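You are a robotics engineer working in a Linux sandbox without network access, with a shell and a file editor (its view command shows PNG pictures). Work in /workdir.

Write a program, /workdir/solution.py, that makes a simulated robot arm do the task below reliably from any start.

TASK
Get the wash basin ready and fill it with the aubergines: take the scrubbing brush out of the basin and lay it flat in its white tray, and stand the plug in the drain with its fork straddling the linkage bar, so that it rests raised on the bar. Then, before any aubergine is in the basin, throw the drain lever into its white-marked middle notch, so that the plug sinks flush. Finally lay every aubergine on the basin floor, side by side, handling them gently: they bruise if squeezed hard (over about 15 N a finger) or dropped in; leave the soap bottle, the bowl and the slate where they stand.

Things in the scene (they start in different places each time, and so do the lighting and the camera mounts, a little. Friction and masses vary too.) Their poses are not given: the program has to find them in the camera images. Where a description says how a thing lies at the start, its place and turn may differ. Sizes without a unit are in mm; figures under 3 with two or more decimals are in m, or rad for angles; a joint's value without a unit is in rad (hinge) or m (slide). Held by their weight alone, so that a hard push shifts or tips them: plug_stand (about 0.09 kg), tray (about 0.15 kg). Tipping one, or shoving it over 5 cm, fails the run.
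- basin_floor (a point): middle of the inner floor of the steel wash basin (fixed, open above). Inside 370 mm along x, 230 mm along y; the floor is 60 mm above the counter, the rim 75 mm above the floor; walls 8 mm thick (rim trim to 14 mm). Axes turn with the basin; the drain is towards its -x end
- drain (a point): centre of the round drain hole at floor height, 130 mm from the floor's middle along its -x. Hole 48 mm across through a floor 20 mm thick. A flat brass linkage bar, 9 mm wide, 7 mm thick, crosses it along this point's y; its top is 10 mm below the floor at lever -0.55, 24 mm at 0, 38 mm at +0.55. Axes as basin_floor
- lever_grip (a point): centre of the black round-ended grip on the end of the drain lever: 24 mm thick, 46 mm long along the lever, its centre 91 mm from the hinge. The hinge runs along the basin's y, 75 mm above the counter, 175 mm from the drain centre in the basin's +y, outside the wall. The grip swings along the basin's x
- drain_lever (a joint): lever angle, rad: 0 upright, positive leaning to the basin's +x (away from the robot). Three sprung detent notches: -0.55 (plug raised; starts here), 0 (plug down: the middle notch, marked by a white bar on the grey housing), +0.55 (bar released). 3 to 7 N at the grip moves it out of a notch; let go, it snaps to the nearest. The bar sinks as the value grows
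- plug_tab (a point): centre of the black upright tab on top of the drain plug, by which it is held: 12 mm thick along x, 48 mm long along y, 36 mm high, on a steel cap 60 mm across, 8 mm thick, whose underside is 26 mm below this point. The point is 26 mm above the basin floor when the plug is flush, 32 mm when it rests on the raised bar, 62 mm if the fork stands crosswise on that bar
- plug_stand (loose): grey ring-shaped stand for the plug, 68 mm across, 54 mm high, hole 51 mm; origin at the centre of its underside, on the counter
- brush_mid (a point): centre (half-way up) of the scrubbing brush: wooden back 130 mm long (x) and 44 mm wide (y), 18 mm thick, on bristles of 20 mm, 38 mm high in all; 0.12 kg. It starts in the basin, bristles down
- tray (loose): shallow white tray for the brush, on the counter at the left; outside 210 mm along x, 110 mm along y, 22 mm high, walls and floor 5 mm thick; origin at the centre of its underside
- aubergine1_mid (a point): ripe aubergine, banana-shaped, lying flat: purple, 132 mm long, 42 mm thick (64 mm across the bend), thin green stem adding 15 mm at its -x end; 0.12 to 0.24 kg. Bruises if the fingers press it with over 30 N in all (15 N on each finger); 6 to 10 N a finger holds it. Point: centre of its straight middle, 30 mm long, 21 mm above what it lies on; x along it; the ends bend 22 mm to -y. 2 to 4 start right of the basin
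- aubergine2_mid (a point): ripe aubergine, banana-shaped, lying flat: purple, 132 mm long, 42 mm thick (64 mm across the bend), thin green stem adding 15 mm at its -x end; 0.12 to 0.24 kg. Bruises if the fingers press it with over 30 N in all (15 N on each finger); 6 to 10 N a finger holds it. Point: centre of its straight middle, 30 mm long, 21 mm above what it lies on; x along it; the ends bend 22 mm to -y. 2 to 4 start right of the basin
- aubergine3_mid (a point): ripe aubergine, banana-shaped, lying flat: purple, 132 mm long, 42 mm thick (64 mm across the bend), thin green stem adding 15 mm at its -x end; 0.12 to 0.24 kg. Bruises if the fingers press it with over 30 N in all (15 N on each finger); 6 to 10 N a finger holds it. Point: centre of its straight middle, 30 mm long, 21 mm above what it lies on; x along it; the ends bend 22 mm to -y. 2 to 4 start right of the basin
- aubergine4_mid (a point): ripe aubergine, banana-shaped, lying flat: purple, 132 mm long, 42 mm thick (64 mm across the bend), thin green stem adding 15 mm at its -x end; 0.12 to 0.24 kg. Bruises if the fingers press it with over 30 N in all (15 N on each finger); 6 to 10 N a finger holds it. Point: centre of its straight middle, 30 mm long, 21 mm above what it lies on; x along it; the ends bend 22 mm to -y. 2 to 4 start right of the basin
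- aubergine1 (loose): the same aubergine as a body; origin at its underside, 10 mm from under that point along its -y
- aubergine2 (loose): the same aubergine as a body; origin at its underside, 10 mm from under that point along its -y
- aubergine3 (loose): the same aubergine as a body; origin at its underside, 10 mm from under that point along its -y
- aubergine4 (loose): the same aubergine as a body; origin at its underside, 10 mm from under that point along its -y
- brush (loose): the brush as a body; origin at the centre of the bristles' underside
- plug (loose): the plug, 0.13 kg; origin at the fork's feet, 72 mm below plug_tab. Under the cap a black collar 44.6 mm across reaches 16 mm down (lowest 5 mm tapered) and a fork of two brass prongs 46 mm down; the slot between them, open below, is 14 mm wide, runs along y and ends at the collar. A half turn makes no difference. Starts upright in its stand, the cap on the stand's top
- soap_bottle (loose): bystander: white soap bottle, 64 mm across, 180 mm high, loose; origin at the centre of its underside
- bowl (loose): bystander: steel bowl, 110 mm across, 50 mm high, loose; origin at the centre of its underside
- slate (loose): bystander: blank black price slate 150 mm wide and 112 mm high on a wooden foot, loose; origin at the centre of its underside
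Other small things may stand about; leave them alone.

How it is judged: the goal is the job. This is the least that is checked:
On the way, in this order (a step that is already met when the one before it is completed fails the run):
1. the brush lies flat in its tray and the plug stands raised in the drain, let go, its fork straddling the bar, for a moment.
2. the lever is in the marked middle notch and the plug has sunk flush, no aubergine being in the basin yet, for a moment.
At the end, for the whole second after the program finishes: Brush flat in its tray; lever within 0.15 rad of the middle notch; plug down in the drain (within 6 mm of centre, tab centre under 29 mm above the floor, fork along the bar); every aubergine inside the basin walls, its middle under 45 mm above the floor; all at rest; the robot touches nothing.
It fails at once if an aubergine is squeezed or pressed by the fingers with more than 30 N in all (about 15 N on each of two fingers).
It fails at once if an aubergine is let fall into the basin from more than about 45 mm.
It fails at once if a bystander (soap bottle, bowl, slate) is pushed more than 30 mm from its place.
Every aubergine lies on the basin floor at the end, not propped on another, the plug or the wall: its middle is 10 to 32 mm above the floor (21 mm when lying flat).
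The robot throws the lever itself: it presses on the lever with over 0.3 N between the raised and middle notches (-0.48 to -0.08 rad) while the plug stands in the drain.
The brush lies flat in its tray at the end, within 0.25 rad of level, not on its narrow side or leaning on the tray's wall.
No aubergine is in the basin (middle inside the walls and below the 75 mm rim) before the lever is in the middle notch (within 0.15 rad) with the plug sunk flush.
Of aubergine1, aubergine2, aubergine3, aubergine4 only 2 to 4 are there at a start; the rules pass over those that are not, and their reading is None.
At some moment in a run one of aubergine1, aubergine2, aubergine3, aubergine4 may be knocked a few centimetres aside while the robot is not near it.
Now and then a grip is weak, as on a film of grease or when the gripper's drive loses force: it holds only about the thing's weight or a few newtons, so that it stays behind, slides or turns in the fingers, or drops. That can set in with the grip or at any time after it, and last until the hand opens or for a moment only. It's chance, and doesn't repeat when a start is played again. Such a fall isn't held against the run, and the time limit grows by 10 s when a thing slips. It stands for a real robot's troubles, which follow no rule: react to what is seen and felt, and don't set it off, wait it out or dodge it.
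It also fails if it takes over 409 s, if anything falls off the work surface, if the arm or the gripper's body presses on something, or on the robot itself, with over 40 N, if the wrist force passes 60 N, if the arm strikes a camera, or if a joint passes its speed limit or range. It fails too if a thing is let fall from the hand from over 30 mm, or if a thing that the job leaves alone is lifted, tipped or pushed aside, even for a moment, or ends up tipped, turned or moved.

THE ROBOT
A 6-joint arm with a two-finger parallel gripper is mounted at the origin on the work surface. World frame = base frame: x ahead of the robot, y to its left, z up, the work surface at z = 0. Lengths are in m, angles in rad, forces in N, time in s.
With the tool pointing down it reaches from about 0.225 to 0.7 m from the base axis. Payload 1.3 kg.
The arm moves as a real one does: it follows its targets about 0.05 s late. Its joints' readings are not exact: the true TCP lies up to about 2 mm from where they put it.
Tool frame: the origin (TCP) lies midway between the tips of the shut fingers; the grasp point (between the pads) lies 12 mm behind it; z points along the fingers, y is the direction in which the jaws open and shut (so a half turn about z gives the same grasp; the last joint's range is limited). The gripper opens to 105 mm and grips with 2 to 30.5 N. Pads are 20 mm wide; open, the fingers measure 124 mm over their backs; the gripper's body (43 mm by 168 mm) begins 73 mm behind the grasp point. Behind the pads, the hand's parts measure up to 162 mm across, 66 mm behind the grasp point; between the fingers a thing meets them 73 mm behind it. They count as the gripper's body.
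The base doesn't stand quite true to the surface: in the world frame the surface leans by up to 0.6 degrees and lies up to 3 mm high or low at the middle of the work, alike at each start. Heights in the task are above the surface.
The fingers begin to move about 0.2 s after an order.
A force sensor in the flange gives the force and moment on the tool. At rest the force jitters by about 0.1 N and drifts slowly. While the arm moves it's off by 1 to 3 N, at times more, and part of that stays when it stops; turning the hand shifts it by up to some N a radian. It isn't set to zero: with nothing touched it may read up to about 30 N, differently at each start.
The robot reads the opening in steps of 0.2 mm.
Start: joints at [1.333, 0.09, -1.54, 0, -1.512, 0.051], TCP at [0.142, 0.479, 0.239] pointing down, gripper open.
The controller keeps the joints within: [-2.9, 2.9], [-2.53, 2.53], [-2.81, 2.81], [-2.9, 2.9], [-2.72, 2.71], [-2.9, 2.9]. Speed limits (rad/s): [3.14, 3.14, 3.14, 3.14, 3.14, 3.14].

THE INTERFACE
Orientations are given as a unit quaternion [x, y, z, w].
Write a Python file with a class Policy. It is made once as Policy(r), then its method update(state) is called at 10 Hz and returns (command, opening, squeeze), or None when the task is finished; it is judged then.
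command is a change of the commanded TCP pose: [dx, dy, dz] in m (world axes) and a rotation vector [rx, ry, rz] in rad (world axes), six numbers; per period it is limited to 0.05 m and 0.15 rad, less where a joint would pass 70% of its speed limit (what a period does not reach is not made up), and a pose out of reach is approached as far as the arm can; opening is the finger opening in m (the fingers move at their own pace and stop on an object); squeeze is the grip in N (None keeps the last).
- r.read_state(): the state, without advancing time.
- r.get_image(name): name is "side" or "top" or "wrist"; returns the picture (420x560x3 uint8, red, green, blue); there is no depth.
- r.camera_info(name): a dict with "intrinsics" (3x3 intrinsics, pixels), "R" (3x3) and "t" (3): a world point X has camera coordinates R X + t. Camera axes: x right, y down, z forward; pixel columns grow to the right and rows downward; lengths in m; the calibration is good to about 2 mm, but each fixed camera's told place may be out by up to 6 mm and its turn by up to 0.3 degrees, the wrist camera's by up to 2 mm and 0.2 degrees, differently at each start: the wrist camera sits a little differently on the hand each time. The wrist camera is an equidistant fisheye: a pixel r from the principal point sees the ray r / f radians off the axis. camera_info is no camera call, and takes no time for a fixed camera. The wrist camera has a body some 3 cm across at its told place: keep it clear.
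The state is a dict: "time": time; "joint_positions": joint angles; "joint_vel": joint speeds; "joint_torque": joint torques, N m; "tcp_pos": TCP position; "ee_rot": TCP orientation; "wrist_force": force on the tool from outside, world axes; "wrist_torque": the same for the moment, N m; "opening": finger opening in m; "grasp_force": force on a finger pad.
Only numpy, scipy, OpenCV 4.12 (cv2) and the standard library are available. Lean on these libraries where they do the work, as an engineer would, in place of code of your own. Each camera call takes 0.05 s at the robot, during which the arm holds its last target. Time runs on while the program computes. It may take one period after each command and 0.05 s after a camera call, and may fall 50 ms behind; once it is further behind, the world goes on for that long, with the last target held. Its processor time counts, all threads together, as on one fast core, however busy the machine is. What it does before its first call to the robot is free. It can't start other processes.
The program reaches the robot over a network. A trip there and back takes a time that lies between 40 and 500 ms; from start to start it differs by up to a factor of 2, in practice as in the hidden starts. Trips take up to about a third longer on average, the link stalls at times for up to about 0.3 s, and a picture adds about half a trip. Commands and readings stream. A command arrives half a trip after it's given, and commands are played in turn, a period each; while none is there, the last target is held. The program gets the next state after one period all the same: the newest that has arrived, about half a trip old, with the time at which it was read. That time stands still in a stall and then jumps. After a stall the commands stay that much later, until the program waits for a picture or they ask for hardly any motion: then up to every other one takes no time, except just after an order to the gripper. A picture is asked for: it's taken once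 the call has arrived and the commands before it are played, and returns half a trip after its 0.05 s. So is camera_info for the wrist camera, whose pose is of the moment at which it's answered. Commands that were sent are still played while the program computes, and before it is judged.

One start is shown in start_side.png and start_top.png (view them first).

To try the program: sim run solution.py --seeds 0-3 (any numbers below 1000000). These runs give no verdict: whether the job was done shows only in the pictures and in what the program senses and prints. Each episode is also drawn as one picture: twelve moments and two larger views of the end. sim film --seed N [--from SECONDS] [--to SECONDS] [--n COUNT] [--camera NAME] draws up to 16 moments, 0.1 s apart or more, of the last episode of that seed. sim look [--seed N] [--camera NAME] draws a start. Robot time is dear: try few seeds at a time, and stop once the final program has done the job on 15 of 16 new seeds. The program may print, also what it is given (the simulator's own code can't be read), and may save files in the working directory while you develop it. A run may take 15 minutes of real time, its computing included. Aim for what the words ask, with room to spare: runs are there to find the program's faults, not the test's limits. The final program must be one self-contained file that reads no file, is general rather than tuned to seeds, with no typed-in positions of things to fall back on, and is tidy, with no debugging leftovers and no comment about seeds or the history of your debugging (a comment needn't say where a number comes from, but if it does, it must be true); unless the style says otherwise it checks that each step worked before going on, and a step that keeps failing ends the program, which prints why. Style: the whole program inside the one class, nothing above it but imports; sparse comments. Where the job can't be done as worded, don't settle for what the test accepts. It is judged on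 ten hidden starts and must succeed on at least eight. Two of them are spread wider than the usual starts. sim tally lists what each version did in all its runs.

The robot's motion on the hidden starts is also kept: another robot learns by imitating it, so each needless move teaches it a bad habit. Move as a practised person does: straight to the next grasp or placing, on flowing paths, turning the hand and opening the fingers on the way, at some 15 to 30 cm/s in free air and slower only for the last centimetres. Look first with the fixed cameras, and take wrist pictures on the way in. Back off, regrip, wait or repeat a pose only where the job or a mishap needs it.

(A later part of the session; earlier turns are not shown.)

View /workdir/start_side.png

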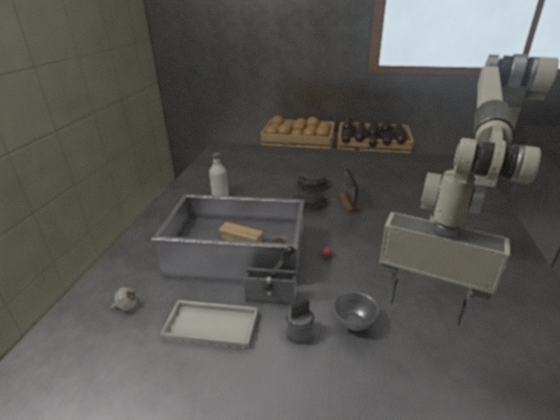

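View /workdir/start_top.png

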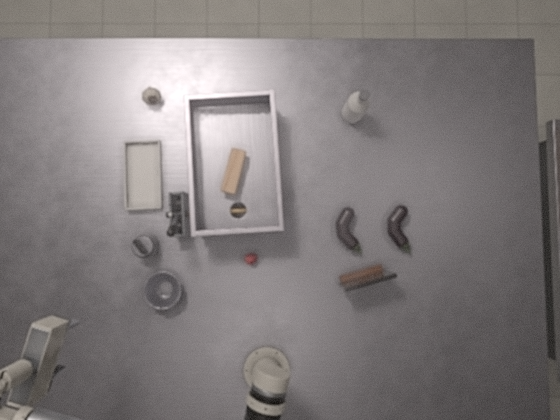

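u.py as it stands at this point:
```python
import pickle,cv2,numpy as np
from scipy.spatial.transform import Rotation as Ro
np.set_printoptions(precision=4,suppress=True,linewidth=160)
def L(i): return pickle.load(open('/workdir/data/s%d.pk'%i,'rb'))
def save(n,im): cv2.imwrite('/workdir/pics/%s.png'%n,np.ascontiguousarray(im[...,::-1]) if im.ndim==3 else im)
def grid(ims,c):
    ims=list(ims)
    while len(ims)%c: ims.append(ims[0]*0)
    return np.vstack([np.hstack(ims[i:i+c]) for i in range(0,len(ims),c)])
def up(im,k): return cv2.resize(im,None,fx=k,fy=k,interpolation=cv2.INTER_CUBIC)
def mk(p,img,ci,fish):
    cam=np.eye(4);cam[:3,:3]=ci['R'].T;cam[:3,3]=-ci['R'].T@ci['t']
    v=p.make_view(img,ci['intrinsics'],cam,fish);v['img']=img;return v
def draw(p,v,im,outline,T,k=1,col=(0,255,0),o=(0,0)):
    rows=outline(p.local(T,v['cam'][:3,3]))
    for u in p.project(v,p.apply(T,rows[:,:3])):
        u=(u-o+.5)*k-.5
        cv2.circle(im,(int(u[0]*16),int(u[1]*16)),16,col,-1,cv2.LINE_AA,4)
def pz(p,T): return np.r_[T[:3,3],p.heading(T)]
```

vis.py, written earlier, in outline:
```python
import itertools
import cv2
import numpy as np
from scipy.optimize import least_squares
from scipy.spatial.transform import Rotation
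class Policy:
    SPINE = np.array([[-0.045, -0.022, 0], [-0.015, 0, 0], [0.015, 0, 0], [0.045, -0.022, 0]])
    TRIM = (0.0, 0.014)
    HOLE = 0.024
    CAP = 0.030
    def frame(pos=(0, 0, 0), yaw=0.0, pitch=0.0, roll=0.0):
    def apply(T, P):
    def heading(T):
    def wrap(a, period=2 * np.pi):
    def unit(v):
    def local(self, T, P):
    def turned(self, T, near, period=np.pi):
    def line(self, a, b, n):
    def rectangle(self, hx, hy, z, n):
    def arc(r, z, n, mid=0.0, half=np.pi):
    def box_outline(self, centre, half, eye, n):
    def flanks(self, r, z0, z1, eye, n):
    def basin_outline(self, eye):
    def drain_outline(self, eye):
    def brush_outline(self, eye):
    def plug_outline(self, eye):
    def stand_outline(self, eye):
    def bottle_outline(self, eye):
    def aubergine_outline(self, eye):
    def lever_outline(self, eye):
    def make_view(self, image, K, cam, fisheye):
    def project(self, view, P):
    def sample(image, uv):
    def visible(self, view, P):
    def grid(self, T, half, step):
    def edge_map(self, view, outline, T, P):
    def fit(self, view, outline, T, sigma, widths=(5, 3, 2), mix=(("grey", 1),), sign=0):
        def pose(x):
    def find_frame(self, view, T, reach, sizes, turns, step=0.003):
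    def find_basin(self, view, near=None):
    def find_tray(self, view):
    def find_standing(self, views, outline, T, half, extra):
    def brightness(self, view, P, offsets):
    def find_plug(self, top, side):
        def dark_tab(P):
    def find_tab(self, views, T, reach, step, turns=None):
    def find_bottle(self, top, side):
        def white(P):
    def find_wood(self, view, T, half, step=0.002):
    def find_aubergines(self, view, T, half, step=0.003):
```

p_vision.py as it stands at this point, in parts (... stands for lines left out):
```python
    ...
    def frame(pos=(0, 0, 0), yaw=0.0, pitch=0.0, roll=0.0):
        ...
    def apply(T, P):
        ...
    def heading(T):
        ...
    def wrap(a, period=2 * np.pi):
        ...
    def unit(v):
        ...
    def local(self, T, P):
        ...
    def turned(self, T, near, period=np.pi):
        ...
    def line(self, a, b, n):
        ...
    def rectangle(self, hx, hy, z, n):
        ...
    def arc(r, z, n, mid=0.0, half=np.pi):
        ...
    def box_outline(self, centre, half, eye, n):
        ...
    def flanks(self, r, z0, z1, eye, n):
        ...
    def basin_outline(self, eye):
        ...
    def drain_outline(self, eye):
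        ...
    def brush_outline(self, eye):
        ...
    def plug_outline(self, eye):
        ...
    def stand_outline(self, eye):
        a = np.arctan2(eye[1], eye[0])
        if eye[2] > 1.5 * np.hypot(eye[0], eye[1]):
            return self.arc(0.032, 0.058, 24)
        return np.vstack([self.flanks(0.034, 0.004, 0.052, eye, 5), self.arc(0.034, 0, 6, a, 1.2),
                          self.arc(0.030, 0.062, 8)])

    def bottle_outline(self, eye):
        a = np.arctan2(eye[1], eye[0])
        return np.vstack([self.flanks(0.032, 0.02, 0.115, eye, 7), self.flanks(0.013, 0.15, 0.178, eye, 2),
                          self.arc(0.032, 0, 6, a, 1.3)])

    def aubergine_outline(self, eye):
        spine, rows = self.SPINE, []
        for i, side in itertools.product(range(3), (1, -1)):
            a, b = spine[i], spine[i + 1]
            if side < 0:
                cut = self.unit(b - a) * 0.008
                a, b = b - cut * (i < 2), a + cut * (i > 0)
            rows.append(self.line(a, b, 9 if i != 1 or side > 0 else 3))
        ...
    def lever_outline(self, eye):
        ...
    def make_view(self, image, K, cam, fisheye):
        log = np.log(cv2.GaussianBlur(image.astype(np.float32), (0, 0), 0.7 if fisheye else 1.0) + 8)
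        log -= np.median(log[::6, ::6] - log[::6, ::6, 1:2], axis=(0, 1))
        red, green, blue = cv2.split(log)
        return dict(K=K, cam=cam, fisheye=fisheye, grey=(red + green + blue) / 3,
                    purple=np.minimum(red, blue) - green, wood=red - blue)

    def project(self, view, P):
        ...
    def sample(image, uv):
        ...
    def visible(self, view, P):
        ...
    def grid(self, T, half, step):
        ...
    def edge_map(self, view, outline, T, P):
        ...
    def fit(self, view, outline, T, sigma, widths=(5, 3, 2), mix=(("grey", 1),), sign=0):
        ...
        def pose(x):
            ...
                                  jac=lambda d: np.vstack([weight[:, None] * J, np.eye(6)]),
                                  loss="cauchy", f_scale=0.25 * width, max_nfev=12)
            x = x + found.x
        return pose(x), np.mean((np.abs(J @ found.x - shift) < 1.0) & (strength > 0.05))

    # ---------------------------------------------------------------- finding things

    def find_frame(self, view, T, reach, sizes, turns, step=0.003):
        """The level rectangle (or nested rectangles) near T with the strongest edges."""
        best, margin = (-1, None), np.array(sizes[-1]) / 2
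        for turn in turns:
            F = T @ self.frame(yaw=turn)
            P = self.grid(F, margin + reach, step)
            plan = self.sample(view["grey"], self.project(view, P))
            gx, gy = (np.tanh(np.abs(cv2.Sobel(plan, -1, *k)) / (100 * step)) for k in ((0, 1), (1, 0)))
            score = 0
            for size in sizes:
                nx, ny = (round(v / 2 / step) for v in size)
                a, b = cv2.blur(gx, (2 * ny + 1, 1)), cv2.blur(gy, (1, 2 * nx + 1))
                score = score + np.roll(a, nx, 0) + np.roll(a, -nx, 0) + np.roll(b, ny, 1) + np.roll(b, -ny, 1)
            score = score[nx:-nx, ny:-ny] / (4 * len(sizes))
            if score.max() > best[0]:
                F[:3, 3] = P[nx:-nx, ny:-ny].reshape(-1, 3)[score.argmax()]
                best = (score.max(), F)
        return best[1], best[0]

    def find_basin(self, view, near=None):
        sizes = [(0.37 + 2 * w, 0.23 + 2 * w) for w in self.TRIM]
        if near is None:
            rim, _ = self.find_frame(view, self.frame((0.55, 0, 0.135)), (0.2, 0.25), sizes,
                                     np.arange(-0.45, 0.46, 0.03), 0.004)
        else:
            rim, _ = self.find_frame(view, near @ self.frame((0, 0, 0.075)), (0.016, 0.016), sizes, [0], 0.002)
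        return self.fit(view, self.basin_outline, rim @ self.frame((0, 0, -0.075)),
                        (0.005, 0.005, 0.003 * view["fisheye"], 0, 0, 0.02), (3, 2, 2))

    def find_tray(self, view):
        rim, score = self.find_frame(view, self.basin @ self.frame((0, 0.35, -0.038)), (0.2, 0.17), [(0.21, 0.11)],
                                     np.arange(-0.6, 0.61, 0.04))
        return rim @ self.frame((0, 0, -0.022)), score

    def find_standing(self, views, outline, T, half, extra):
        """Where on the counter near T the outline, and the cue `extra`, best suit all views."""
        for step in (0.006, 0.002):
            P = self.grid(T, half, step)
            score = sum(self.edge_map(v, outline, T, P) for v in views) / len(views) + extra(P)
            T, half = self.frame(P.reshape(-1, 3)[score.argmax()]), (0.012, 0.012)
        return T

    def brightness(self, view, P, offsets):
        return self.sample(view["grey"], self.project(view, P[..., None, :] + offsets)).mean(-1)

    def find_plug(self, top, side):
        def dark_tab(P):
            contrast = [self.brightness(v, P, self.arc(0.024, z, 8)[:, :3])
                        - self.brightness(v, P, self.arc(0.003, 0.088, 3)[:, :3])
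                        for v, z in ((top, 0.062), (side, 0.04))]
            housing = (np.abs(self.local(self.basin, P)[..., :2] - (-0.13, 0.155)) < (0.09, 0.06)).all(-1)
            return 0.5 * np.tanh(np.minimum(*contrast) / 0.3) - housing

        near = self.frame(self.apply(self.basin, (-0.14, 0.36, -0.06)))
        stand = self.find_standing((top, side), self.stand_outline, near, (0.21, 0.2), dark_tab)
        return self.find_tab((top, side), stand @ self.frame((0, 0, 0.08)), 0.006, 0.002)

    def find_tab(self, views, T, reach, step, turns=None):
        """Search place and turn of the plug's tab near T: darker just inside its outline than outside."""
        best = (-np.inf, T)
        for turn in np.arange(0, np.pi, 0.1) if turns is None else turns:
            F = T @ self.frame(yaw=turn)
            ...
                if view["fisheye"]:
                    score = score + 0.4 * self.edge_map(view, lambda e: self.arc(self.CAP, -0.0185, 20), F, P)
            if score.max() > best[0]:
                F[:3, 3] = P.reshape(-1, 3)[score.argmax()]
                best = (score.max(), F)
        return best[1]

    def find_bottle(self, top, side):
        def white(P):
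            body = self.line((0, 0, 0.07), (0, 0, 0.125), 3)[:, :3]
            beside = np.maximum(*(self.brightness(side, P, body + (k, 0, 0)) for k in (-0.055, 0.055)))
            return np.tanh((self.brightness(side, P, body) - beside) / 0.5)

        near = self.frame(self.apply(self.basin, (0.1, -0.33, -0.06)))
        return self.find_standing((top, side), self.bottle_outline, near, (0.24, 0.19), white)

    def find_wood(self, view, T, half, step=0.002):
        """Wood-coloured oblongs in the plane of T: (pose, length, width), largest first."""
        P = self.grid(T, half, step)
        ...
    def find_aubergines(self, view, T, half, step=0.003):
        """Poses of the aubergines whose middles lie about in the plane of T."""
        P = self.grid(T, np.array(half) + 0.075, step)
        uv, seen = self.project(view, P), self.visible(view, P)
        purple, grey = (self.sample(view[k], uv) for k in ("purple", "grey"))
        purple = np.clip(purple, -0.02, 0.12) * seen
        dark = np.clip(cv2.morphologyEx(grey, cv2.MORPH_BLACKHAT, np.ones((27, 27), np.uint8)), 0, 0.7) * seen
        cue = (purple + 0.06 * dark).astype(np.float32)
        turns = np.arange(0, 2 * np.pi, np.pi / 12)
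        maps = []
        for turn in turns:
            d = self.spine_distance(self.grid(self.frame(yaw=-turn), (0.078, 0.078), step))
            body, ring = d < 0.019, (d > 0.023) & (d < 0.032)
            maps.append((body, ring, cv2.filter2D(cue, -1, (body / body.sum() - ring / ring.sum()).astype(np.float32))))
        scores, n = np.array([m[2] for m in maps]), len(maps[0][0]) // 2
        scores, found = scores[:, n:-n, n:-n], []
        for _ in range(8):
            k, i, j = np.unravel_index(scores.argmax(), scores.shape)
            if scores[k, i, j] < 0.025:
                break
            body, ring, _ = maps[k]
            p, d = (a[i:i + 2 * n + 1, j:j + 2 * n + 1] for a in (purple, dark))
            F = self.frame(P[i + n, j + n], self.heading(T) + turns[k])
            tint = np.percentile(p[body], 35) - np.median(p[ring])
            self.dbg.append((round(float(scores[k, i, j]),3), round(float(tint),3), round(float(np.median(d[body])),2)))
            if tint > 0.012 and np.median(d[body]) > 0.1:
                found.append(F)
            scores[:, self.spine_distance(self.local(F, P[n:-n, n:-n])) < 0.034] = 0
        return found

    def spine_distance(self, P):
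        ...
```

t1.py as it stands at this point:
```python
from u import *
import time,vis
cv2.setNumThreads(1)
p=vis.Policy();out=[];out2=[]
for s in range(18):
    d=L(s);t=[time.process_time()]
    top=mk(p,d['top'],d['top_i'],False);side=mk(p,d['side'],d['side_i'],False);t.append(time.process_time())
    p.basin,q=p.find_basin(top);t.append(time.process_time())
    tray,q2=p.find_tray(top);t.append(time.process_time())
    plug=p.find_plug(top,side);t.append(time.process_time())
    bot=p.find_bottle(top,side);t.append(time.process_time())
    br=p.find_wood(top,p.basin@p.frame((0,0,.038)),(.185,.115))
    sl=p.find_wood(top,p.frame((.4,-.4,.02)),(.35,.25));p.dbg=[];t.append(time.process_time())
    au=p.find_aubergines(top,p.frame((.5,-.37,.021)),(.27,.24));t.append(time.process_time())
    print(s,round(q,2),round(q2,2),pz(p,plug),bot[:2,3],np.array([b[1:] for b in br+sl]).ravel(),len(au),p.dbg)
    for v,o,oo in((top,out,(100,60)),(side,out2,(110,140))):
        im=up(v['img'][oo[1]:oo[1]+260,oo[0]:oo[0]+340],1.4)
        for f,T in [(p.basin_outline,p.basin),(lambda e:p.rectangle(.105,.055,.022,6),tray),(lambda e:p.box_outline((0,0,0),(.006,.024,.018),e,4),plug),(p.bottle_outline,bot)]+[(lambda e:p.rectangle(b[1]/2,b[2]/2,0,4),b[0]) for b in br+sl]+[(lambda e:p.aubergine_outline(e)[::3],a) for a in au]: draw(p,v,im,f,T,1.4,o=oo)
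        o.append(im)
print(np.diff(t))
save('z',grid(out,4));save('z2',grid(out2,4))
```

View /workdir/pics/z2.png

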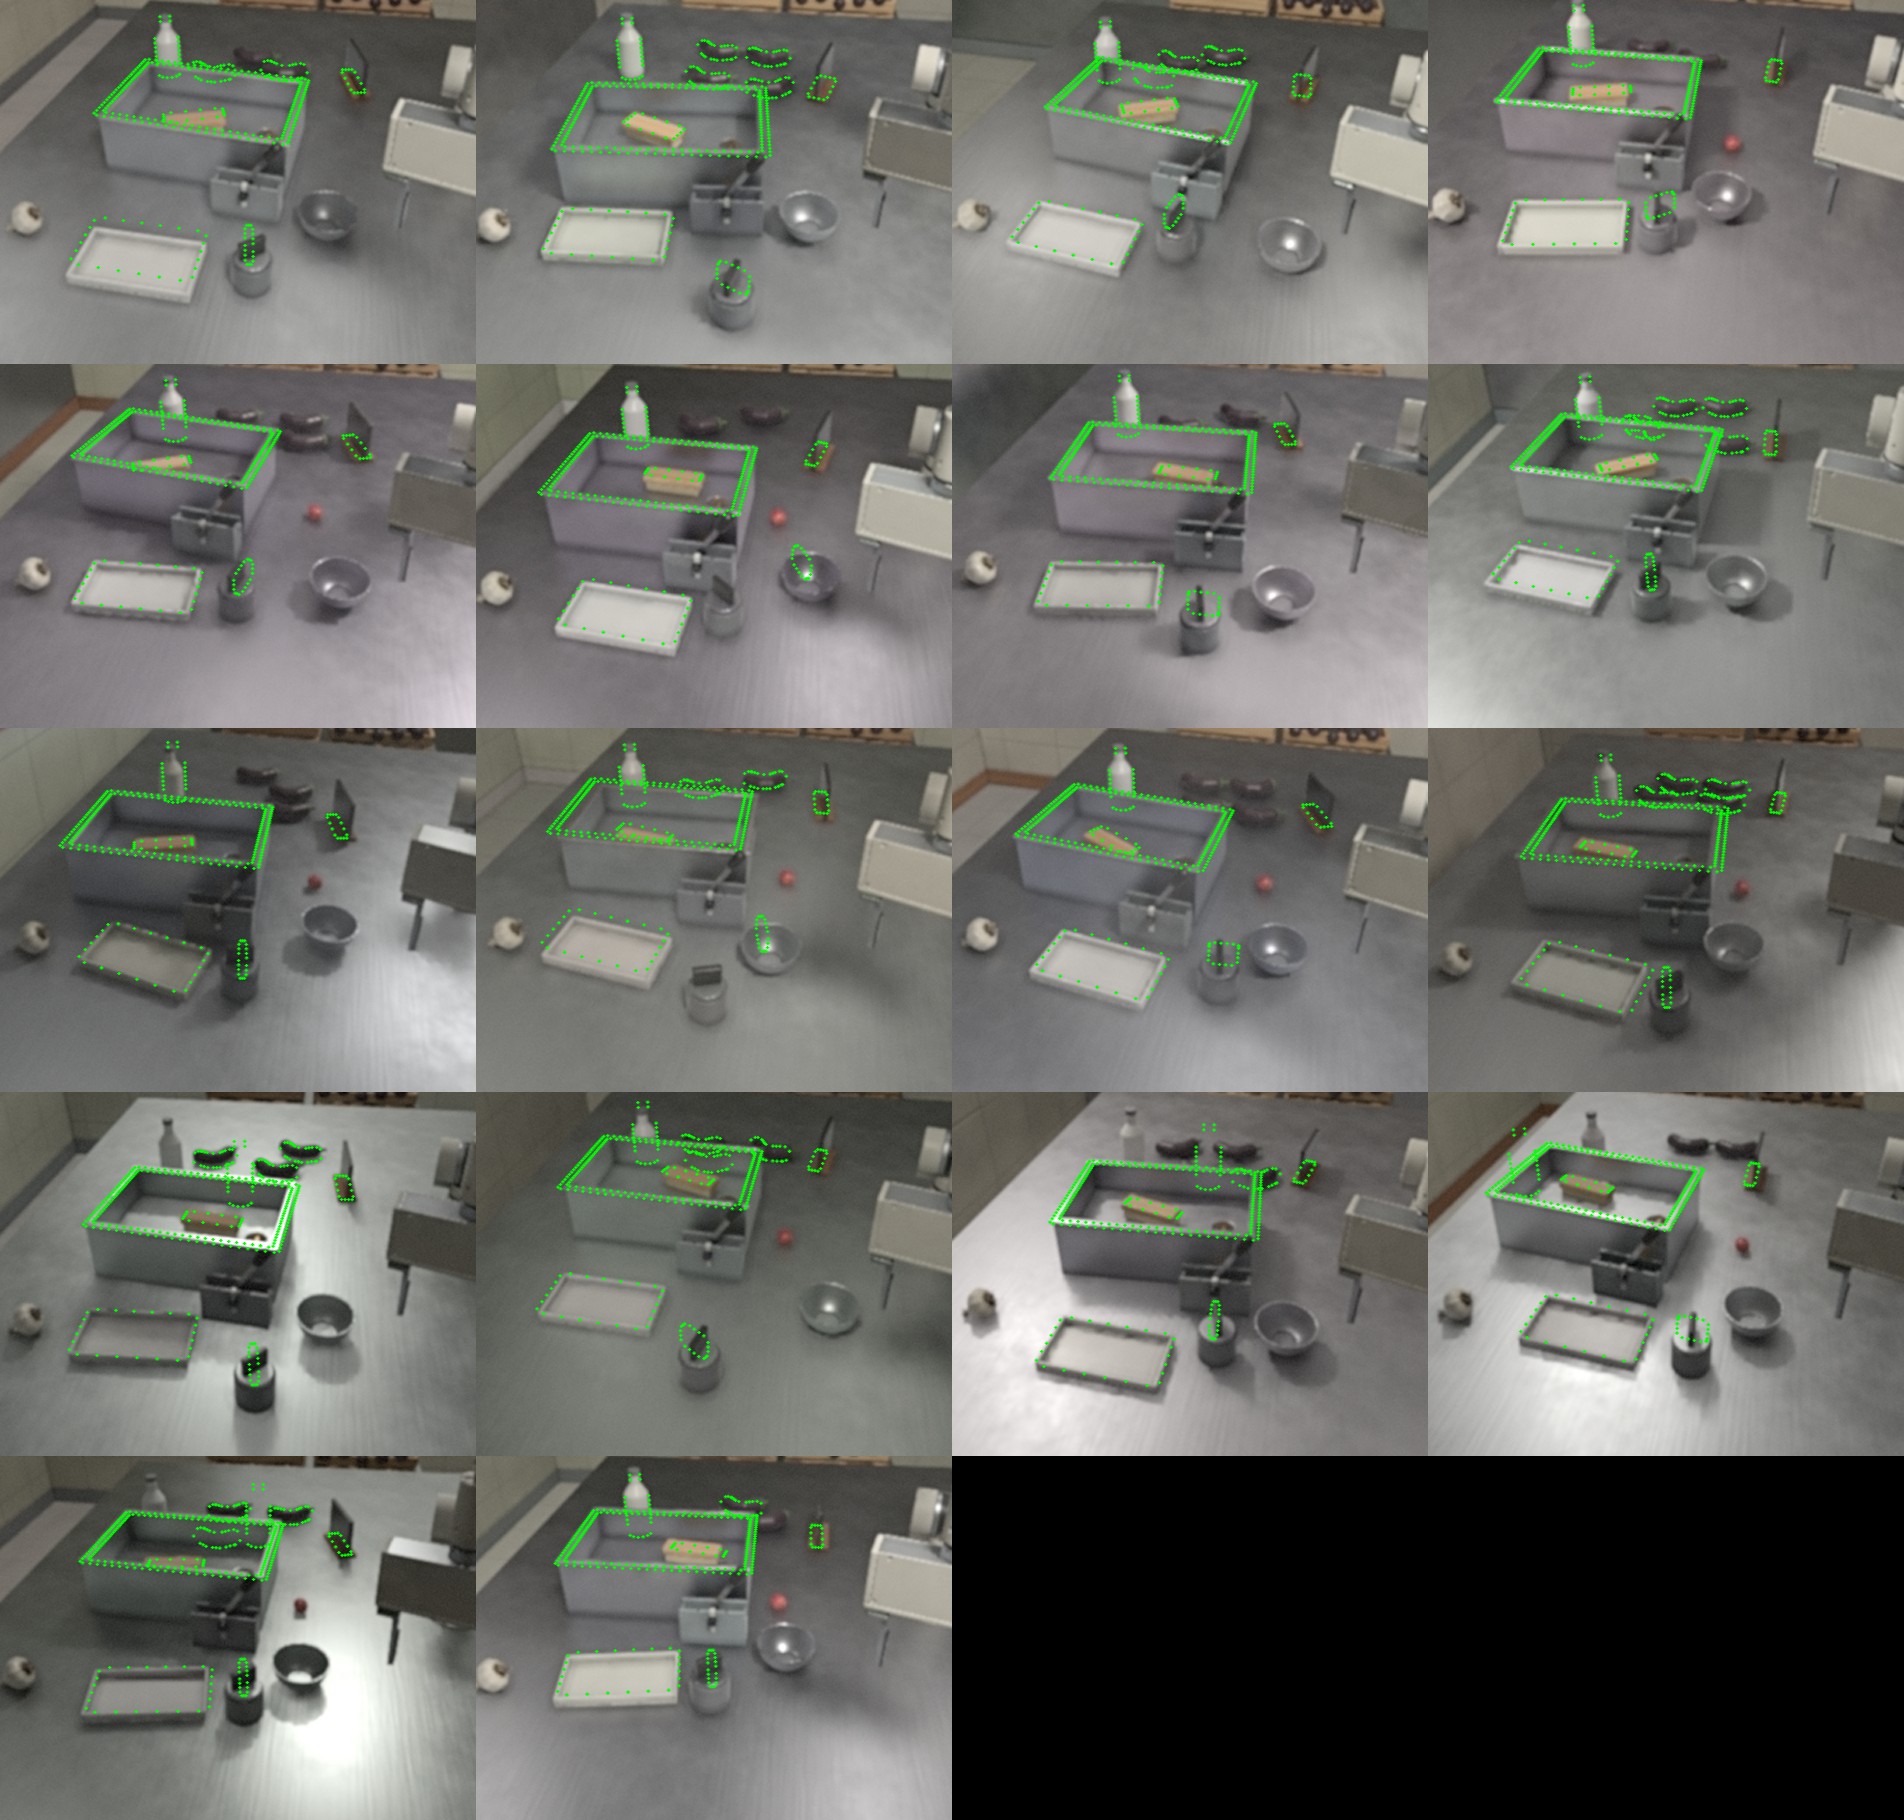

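```bash
cd /workdir; python3 - <<'E'
from u import *
import vis
p=vis.Policy();o=[]
for s,b in ((1,(.7724,-.2932)),(5,(.7458,-.2536))):
    d=L(s);v=mk(p,d['side'],d['side_i'],False)
    e=v['cam'][:3,3];a=np.arctan2(e[1]-b[1],e[0]-b[0])
    x,z=np.meshgrid(np.arange(-.15,.15,.0005),np.arange(.22,-.03,-.0005))
    P=np.dstack([b[0]+x*np.sin(a),b[1]-x*np.cos(a),z])
    o.append(cv2.remap(d['side'],p.project(v,P).astype('f4'),None,cv2.INTER_CUBIC))
    top=mk(p,d['top'],d['top_i'],False);B,_=p.find_basin(top)
    P=p.apply(B,np.dstack([-.13+x,x*0+.2,z-.06]))
    o.append(cv2.remap(d['side'],p.project(v,P).astype('f4'),None,cv2.INTER_CUBIC))
for im in o:
    for k in range(0,500,40): cv2.line(im,(0,k),(12,k),(255,0,0));cv2.putText(im,str(220-k//2),(14,k+4),0,.35,(255,0,0))
save('z',grid(o,2))
E
```

View /workdir/pics/z.png

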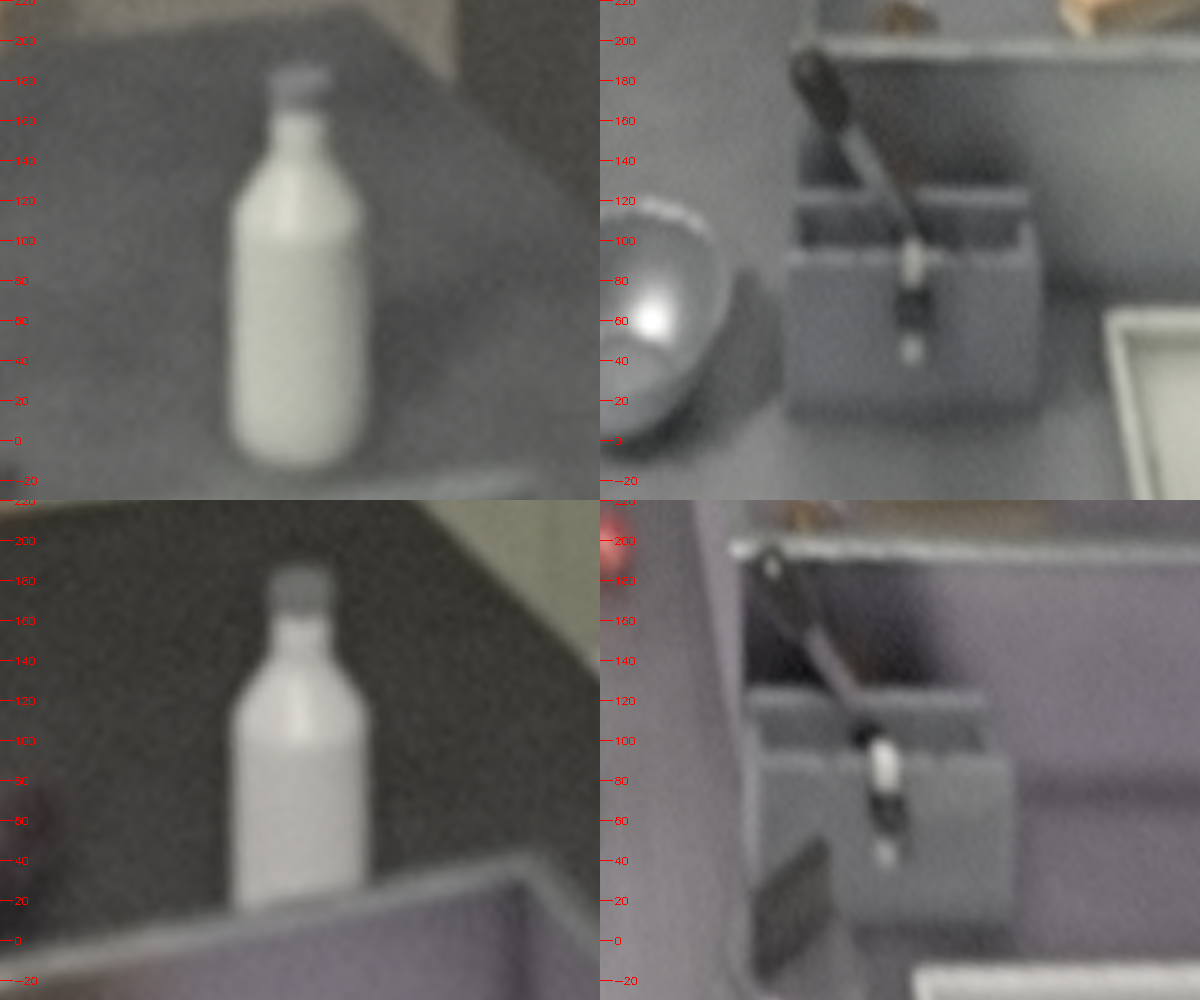

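```bash
cd /workdir; cat > ed.py <<'E'
import re
def setfn(path,name,new):
    s=open(path).read()
    m=re.search(r'(    @staticmethod\n)?    def %s\(.*?(?=\n    def |\n    @static|\n    # |\Z)'%name,s,re.S)
    assert m,name
    open(path,'w').write(s[:m.start()]+new.strip('\n')+('\n' if new.strip() else '')+s[m.end()+(0 if new.strip() else 1):])
def rep(path,a,b):
    s=open(path).read(); assert s.count(a)==1,(a,s.count(a)); open(path,'w').write(s.replace(a,b))
E
python3 - <<'E'
from ed import *
f='p_vision.py'
setfn(f,'flanks','''
    def flanks(self, low, high, eye, n):
        """The two sides of an upright cylinder or cone between two (radius, height) pairs."""
        s = self.unit(np.array([-eye[1], eye[0], 0]))
        return np.vstack([self.line(*(k * r * s + (0, 0, z) for r, z in (low, high)), n) for k in (-1, 1)])
''')
rep(f,'self.flanks(0.034, 0.004, 0.052, eye, 5)','self.flanks((0.034, 0.004), (0.034, 0.052), eye, 5)')
setfn(f,'bottle_outline','''
    def bottle_outline(self, eye):
        if eye[2] > 1.5 * np.hypot(eye[0], eye[1]):
            return np.vstack([self.flanks((0.032, 0), (0.032, 0.112), eye, 6), self.arc(0.015, 0.178, 10),
                              self.arc(0.032, 0, 8, np.arctan2(eye[1], eye[0]), 1.4)])
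        profile = [(0.032, 0.07), (0.032, 0.112), (0.014, 0.142), (0.014, 0.178)]
        return np.vstack([self.flanks(a, b, eye, 4) for a, b in zip(profile, profile[1:])])
''')
setfn(f,'find_standing','''
    def find_standing(self, top, side, outline, near, half):
        """Places on the counter where both fixed views show the outline, best first."""
        P = self.grid(near, half, 0.004)
        score = self.edge_map(top, outline, near, P)
        score += cv2.dilate(self.edge_map(side, outline, near, P), np.ones((7, 11), np.uint8))
        inside = self.local(self.basin, P)[..., :2]
        score[(np.abs(inside) < (0.22, 0.15)).all(-1) | (np.abs(inside - (-0.13, 0.17)) < (0.085, 0.055)).all(-1)] = 0
        peaks = score == cv2.dilate(score, np.ones((9, 9), np.uint8))
        return [(score[peaks][k], P[peaks][k]) for k in np.argsort(-score[peaks])[:5]]
''')
setfn(f,'brightness','')
setfn(f,'find_plug','''
    def find_plug(self, top, side):
        near, turns = self.frame(self.apply(self.basin, (-0.14, 0.36, -0.06))), np.arange(0, np.pi, np.pi / 12)
        found = []
        for score, place in self.find_standing(top, side, self.stand_outline, near, (0.21, 0.2)):
            T = self.frame(place + (0, 0, 0.08))
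            above, poses = self.match_tab(top, T, turns, (0.006, 0.006), 0.002)
            both = above + self.match_tab(side, T, turns, (0.015, 0.02), 0.005)[0]
            found.append((score + both.max(), poses[both.argmax()]))
        self.dbg=[round(float(f[0]),2) for f in found]
        return max(found, key=lambda f: f[0])[1]
''')
setfn(f,'find_tab','''
    def match_tab(self, view, T, turns, reach, step):
        """For each turn, the best score and pose near T of the plug's tab, darker than what is around it."""
        P, scores, poses = self.grid(T, reach, step), [], []
        for turn in turns:
            F = T @ self.frame(yaw=turn)
            eye = self.local(F, view["cam"][:3, 3])
            rows = self.box_outline((0, 0, 0), (0.006, 0.024, 0.018), eye, 6)
            out = self.unit(np.cross(eye - rows[:, :3], rows[:, 3:])) * (0.0015 if view["fisheye"] else 0.004)
            a, b = (self.sample(view["grey"], self.project(view, P[..., None, :] + (rows[:, :3] + d) @ F[:3, :3].T))
                    for d in (out, -out))
            score = np.tanh((a - b) / 0.3).mean(-1)
            if view["fisheye"]:
                score += 0.5 * self.edge_map(view, lambda eye: self.arc(self.CAP, -0.0185, 20), F, P)
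            F[:3, 3] = P.reshape(-1, 3)[score.argmax()]
            scores.append(score.max())
            poses.append(F)
        return np.array(scores), poses
''')
setfn(f,'find_bottle','''
    def find_bottle(self, top, side):
        near = self.frame(self.apply(self.basin, (0.13, -0.33, -0.06)))
        c = self.find_standing(top, side, self.bottle_outline, near, (0.22, 0.18))
        self.dbg+=['|']+[round(float(f[0]),2) for f in c[:2]]+['|']
        return self.frame(c[0][1])
''')
rep(f,'purple=np.minimum(red, blue) - green','purple=(red + blue) / 2 - green - 0.5 * np.maximum(red - blue - 0.15, 0)')
rep(f,'''            if scores[k, i, j] < 0.025:''','''            if scores[k, i, j] < 0.03:''')
rep(f,'''self.spine_distance(self.local(F, P[n:-n, n:-n])) < 0.034] = 0''','''self.spine_distance(self.local(F, P[n:-n, n:-n])) < 0.036] = 0''')
rep(f,'''            score = score[nx:-nx, ny:-ny] / (4 * len(sizes))
''','''            score = score[nx:-nx, ny:-ny] / (4 * len(sizes))
''')
setfn(f,'find_frame','''
    def find_frame(self, view, T, reach, size, width, turns, step, bright):
        """The level rectangular rim near T: `size` along its middle, `width` wide."""
        best = (-np.inf, None)
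        nx, ny = (round(v / 2 / step) for v in size)
        for turn in turns:
            F = T @ self.frame(yaw=turn)
            P = self.grid(F, np.array(size) / 2 + reach + 2 * step, step)
            plan, score = self.sample(view["grey"], self.project(view, P)), 0
            for axis, n, box in ((0, nx, (2 * ny + 1, 1)), (1, ny, (1, 2 * nx + 1))):
                k = max(1, round(width / step))
                a, b = (np.tanh((plan - np.roll(plan, s, axis)) / 0.15) for s in (k, -k))
                line = cv2.blur(bright * (a + b) / 2 + (1 - bright) * (np.abs(a) + np.abs(b)) / 2, box)
                score = score + np.roll(line, n, axis) + np.roll(line, -n, axis)
            inner = np.s_[nx + 2:-nx - 2, ny + 2:-ny - 2]
            if score[inner].max() > best[0]:
                F[:3, 3] = P[inner].reshape(-1, 3)[score[inner].argmax()]
                best = (score[inner].max(), F)
        return best[1], best[0] / 4
''')
setfn(f,'find_basin','''
    def find_basin(self, view, near=None):
        size = np.array([0.37, 0.23]) + sum(self.TRIM)
        if near is None:
            search = self.frame((0.55, 0, 0.135)), (0.2, 0.25), size, 0.012, np.arange(-0.45, 0.46, 0.025), 0.004
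        else:
            search = near @ self.frame((0, 0, 0.075)), (0.016, 0.016), size, 0.01, [0], 0.002
        rim, _ = self.find_frame(view, *search, 0.7)
        return self.fit(view, self.basin_outline, rim @ self.frame((0, 0, -0.075)),
                        (0.005, 0.005, 0.003 * view["fisheye"], 0, 0, 0.02), (3, 2, 2))
''')
setfn(f,'find_tray','''
    def find_tray(self, view):
        rim, score = self.find_frame(view, self.basin @ self.frame((0, 0.35, -0.038)), (0.2, 0.17), (0.205, 0.105),
                                     0.006, np.arange(-0.6, 0.61, 0.03), 0.003, 0.3)
        return rim @ self.frame((0, 0, -0.022)), score
''')
E
sed -i 's/;p.dbg=\[\];t.append/;t.append/' t1.py; cat p_head.py p_vision.py > vis.py; OMP_NUM_THREADS=1 python3 t1.py
```

View /workdir/pics/z.png

```text
0 0.66 0.52 [0.3963 0.3775 0.08   2.3562] [ 0.7552 -0.2778] [0.1342 0.0519 0.1282 0.0358] 3 [2.59, 1.72, 1.51, 1.36, 1.01, '|', 1.66, 1.36, '|', (0.074, 0.038, 0.7), (0.073, 0.044, 0.7), (0.072, 0.041, 0.7), (0.035, 0.01, 0.7)]
1 0.57 0.59 [0.3778 0.448  0.08   2.8798] [ 0.7719 -0.2921] [0.1343 0.0498 0.1261 0.0509] 5 [1.6, 2.5, 1.98, 1.69, 1.69, '|', 1.59, 0.9, '|', (0.081, 0.052, 0.7), (0.079, 0.047, 0.7), (0.079, 0.051, 0.68), (0.075, 0.047, 0.63), (0.036, 0.011, 0.61), (0.035, 0.013, 0.53), (0.033, 0.011, 0.49), (0.032, 0.01, 0.55)]
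2 0.7 0.49 [0.4501 0.3287 0.08   2.8798] [ 0.7862 -0.2587] [0.1365 0.0515 0.122  0.046 ] 5 [2.14, 2.8, 1.28, 1.11, 1.59, '|', 1.73, 0.9, '|', (0.078, 0.049, 0.63), (0.069, 0.044, 0.61), (0.063, 0.045, 0.47), (0.039, 0.015, 0.52), (0.035, 0.02, 0.42), (0.035, 0.012, 0.57)]
3 0.64 0.58 [0.4402 0.3367 0.08   0.2618] [ 0.7904 -0.2986] [0.1348 0.05   0.1295 0.0343] 4 [1.6, 1.74, 1.51, 2.59, 2.25, '|', 1.61, 0.89, '|', (0.06, 0.031, 0.66), (0.059, 0.03, 0.61), (0.038, 0.016, 0.54), (0.037, 0.015, 0.56)]
4 0.49 0.53 [0.4396 0.3376 0.08   2.8798] [ 0.7543 -0.2608] [0.135  0.0495 0.127  0.0375] 4 [2.34, 1.89, 1.43, 1.15, 1.3, '|', 1.43, 0.88, '|', (0.067, 0.035, 0.7), (0.067, 0.035, 0.7), (0.067, 0.036, 0.7), (0.064, 0.033, 0.7), (0.031, 0.011, 0.59)]
5 0.53 0.5 [0.408  0.3456 0.08   0.7854] [ 0.7458 -0.2526] [0.1311 0.0504 0.1248 0.0294] 2 [1.96, 2.23, 2.75, 1.56, 1.22, '|', 1.77, 0.79, '|', (0.059, 0.028, 0.7), (0.052, 0.029, 0.59)]
6 0.56 0.54 [0.4042 0.4102 0.08   0.2618] [ 0.7403 -0.2768] [0.1543 0.055  0.1231 0.0363] 2 [1.39, 2.47, 1.48, 1.25, 1.35, '|', 1.46, 0.75, '|', (0.048, 0.022, 0.64), (0.048, 0.021, 0.65)]
7 0.47 0.47 [0.4522 0.3383 0.08   2.618 ] [ 0.747  -0.2531] [0.1326 0.0471 0.126  0.03  ] 7 [2.54, 1.47, 1.39, 1.4, 1.41, '|', 1.35, 0.94, '|', (0.076, 0.051, 0.68), (0.074, 0.045, 0.64), (0.072, 0.047, 0.62), (0.07, 0.044, 0.63), (0.034, 0.02, 0.49), (0.034, 0.014, 0.55), (0.032, 0.012, 0.5)]
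8 0.54 0.52 [0.4398 0.3635 0.08   2.0944] [ 0.7508 -0.2434] [0.1341 0.0478 0.1224 0.0308] 3 [2.59, 1.48, 1.8, 1.21, 1.44, '|', 1.26, 0.63, '|', (0.074, 0.049, 0.7), (0.072, 0.044, 0.7), (0.069, 0.036, 0.7)]
9 0.57 0.5 [0.4391 0.4082 0.08   1.309 ] [ 0.7902 -0.2154] [0.1363 0.0553 0.1236 0.0361] 3 [2.27, 1.79, 1.88, 1.26, 1.3, '|', 1.67, 0.88, '|', (0.081, 0.054, 0.7), (0.077, 0.046, 0.7), (0.037, 0.012, 0.64), (0.036, 0.01, 0.7)]
10 0.59 0.61 [0.3801 0.3613 0.08   0.2618] [ 0.7582 -0.2374] [0.1325 0.0486 0.1253 0.041 ] 4 [2.27, 1.42, 1.5, 1.17, 1.12, '|', 1.75, 1.13, '|', (0.07, 0.036, 0.7), (0.067, 0.036, 0.7), (0.066, 0.035, 0.7), (0.058, 0.028, 0.7), (0.03, 0.007, 0.65)]
11 0.53 0.5 [0.4224 0.3917 0.08   2.3562] [ 0.7226 -0.2685] [0.1349 0.0498 0.122  0.0295] 5 [2.78, 1.46, 1.32, 1.48, 1.39, '|', 1.35, 0.89, '|', (0.084, 0.057, 0.7), (0.084, 0.054, 0.7), (0.082, 0.051, 0.7), (0.082, 0.055, 0.7), (0.033, 0.011, 0.64), (0.033, 0.01, 0.59), (0.031, 0.013, 0.63)]
12 0.54 0.46 [0.3943 0.4429 0.08   2.3562] [ 0.7167 -0.247 ] [0.128  0.048  0.1259 0.0364] 3 [3.24, 2.08, 2.03, 1.87, 1.52, '|', 1.52, 0.95, '|', (0.074, 0.044, 0.7), (0.072, 0.041, 0.7), (0.071, 0.042, 0.7)]
13 0.69 0.44 [0.4464 0.4043 0.08   2.8798] [ 0.7354 -0.221 ] [0.132  0.0487 0.1241 0.0322] 4 [2.67, 1.38, 1.1, 0.9, 0.86, '|', 1.48, 1.11, '|', (0.07, 0.041, 0.7), (0.069, 0.039, 0.7), (0.063, 0.04, 0.55), (0.032, 0.012, 0.67), (0.032, 0.014, 0.5), (0.03, 0.01, 0.63)]
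14 0.52 0.47 [0.3825 0.3534 0.08   0.2618] [ 0.7259 -0.2333] [0.1297 0.0449 0.1273 0.0306] 4 [2.55, 1.69, 1.68, 1.42, 1.67, '|', 1.18, 1.13, '|', (0.072, 0.043, 0.7), (0.069, 0.043, 0.7), (0.067, 0.039, 0.7), (0.063, 0.032, 0.7)]
15 0.6 0.42 [ 0.3901  0.3797  0.08   -0.    ] [ 0.7544 -0.2134] [0.1305 0.0449 0.1252 0.0277] 2 [3.01, 2.55, 1.78, 1.45, 1.31, '|', 1.58, 0.64, '|', (0.046, 0.022, 0.7), (0.044, 0.016, 0.7)]
16 0.61 0.61 [0.4064 0.3557 0.08   2.3562] [ 0.7593 -0.2649] [0.1298 0.0471 0.1219 0.0324] 4 [2.74, 2.27, 1.52, 1.57, 1.26, '|', 1.18, 1.11, '|', (0.087, 0.056, 0.7), (0.082, 0.052, 0.7), (0.077, 0.037, 0.7), (0.034, 0.017, 0.58)]
17 0.56 0.5 [0.4367 0.3217 0.08   1.5708] [ 0.7281 -0.2621] [0.1574 0.0553 0.124  0.03  ] 4 [1.65, 2.17, 1.92, 1.63, 1.54, '|', 1.76, 0.9, '|', (0.058, 0.036, 0.49), (0.057, 0.031, 0.6), (0.055, 0.036, 0.48), (0.049, 0.029, 0.51), (0.031, 0.01, 0.56)]
[0.0091 0.0852 0.0746 0.08   0.0362 0.0143 0.1067]
```

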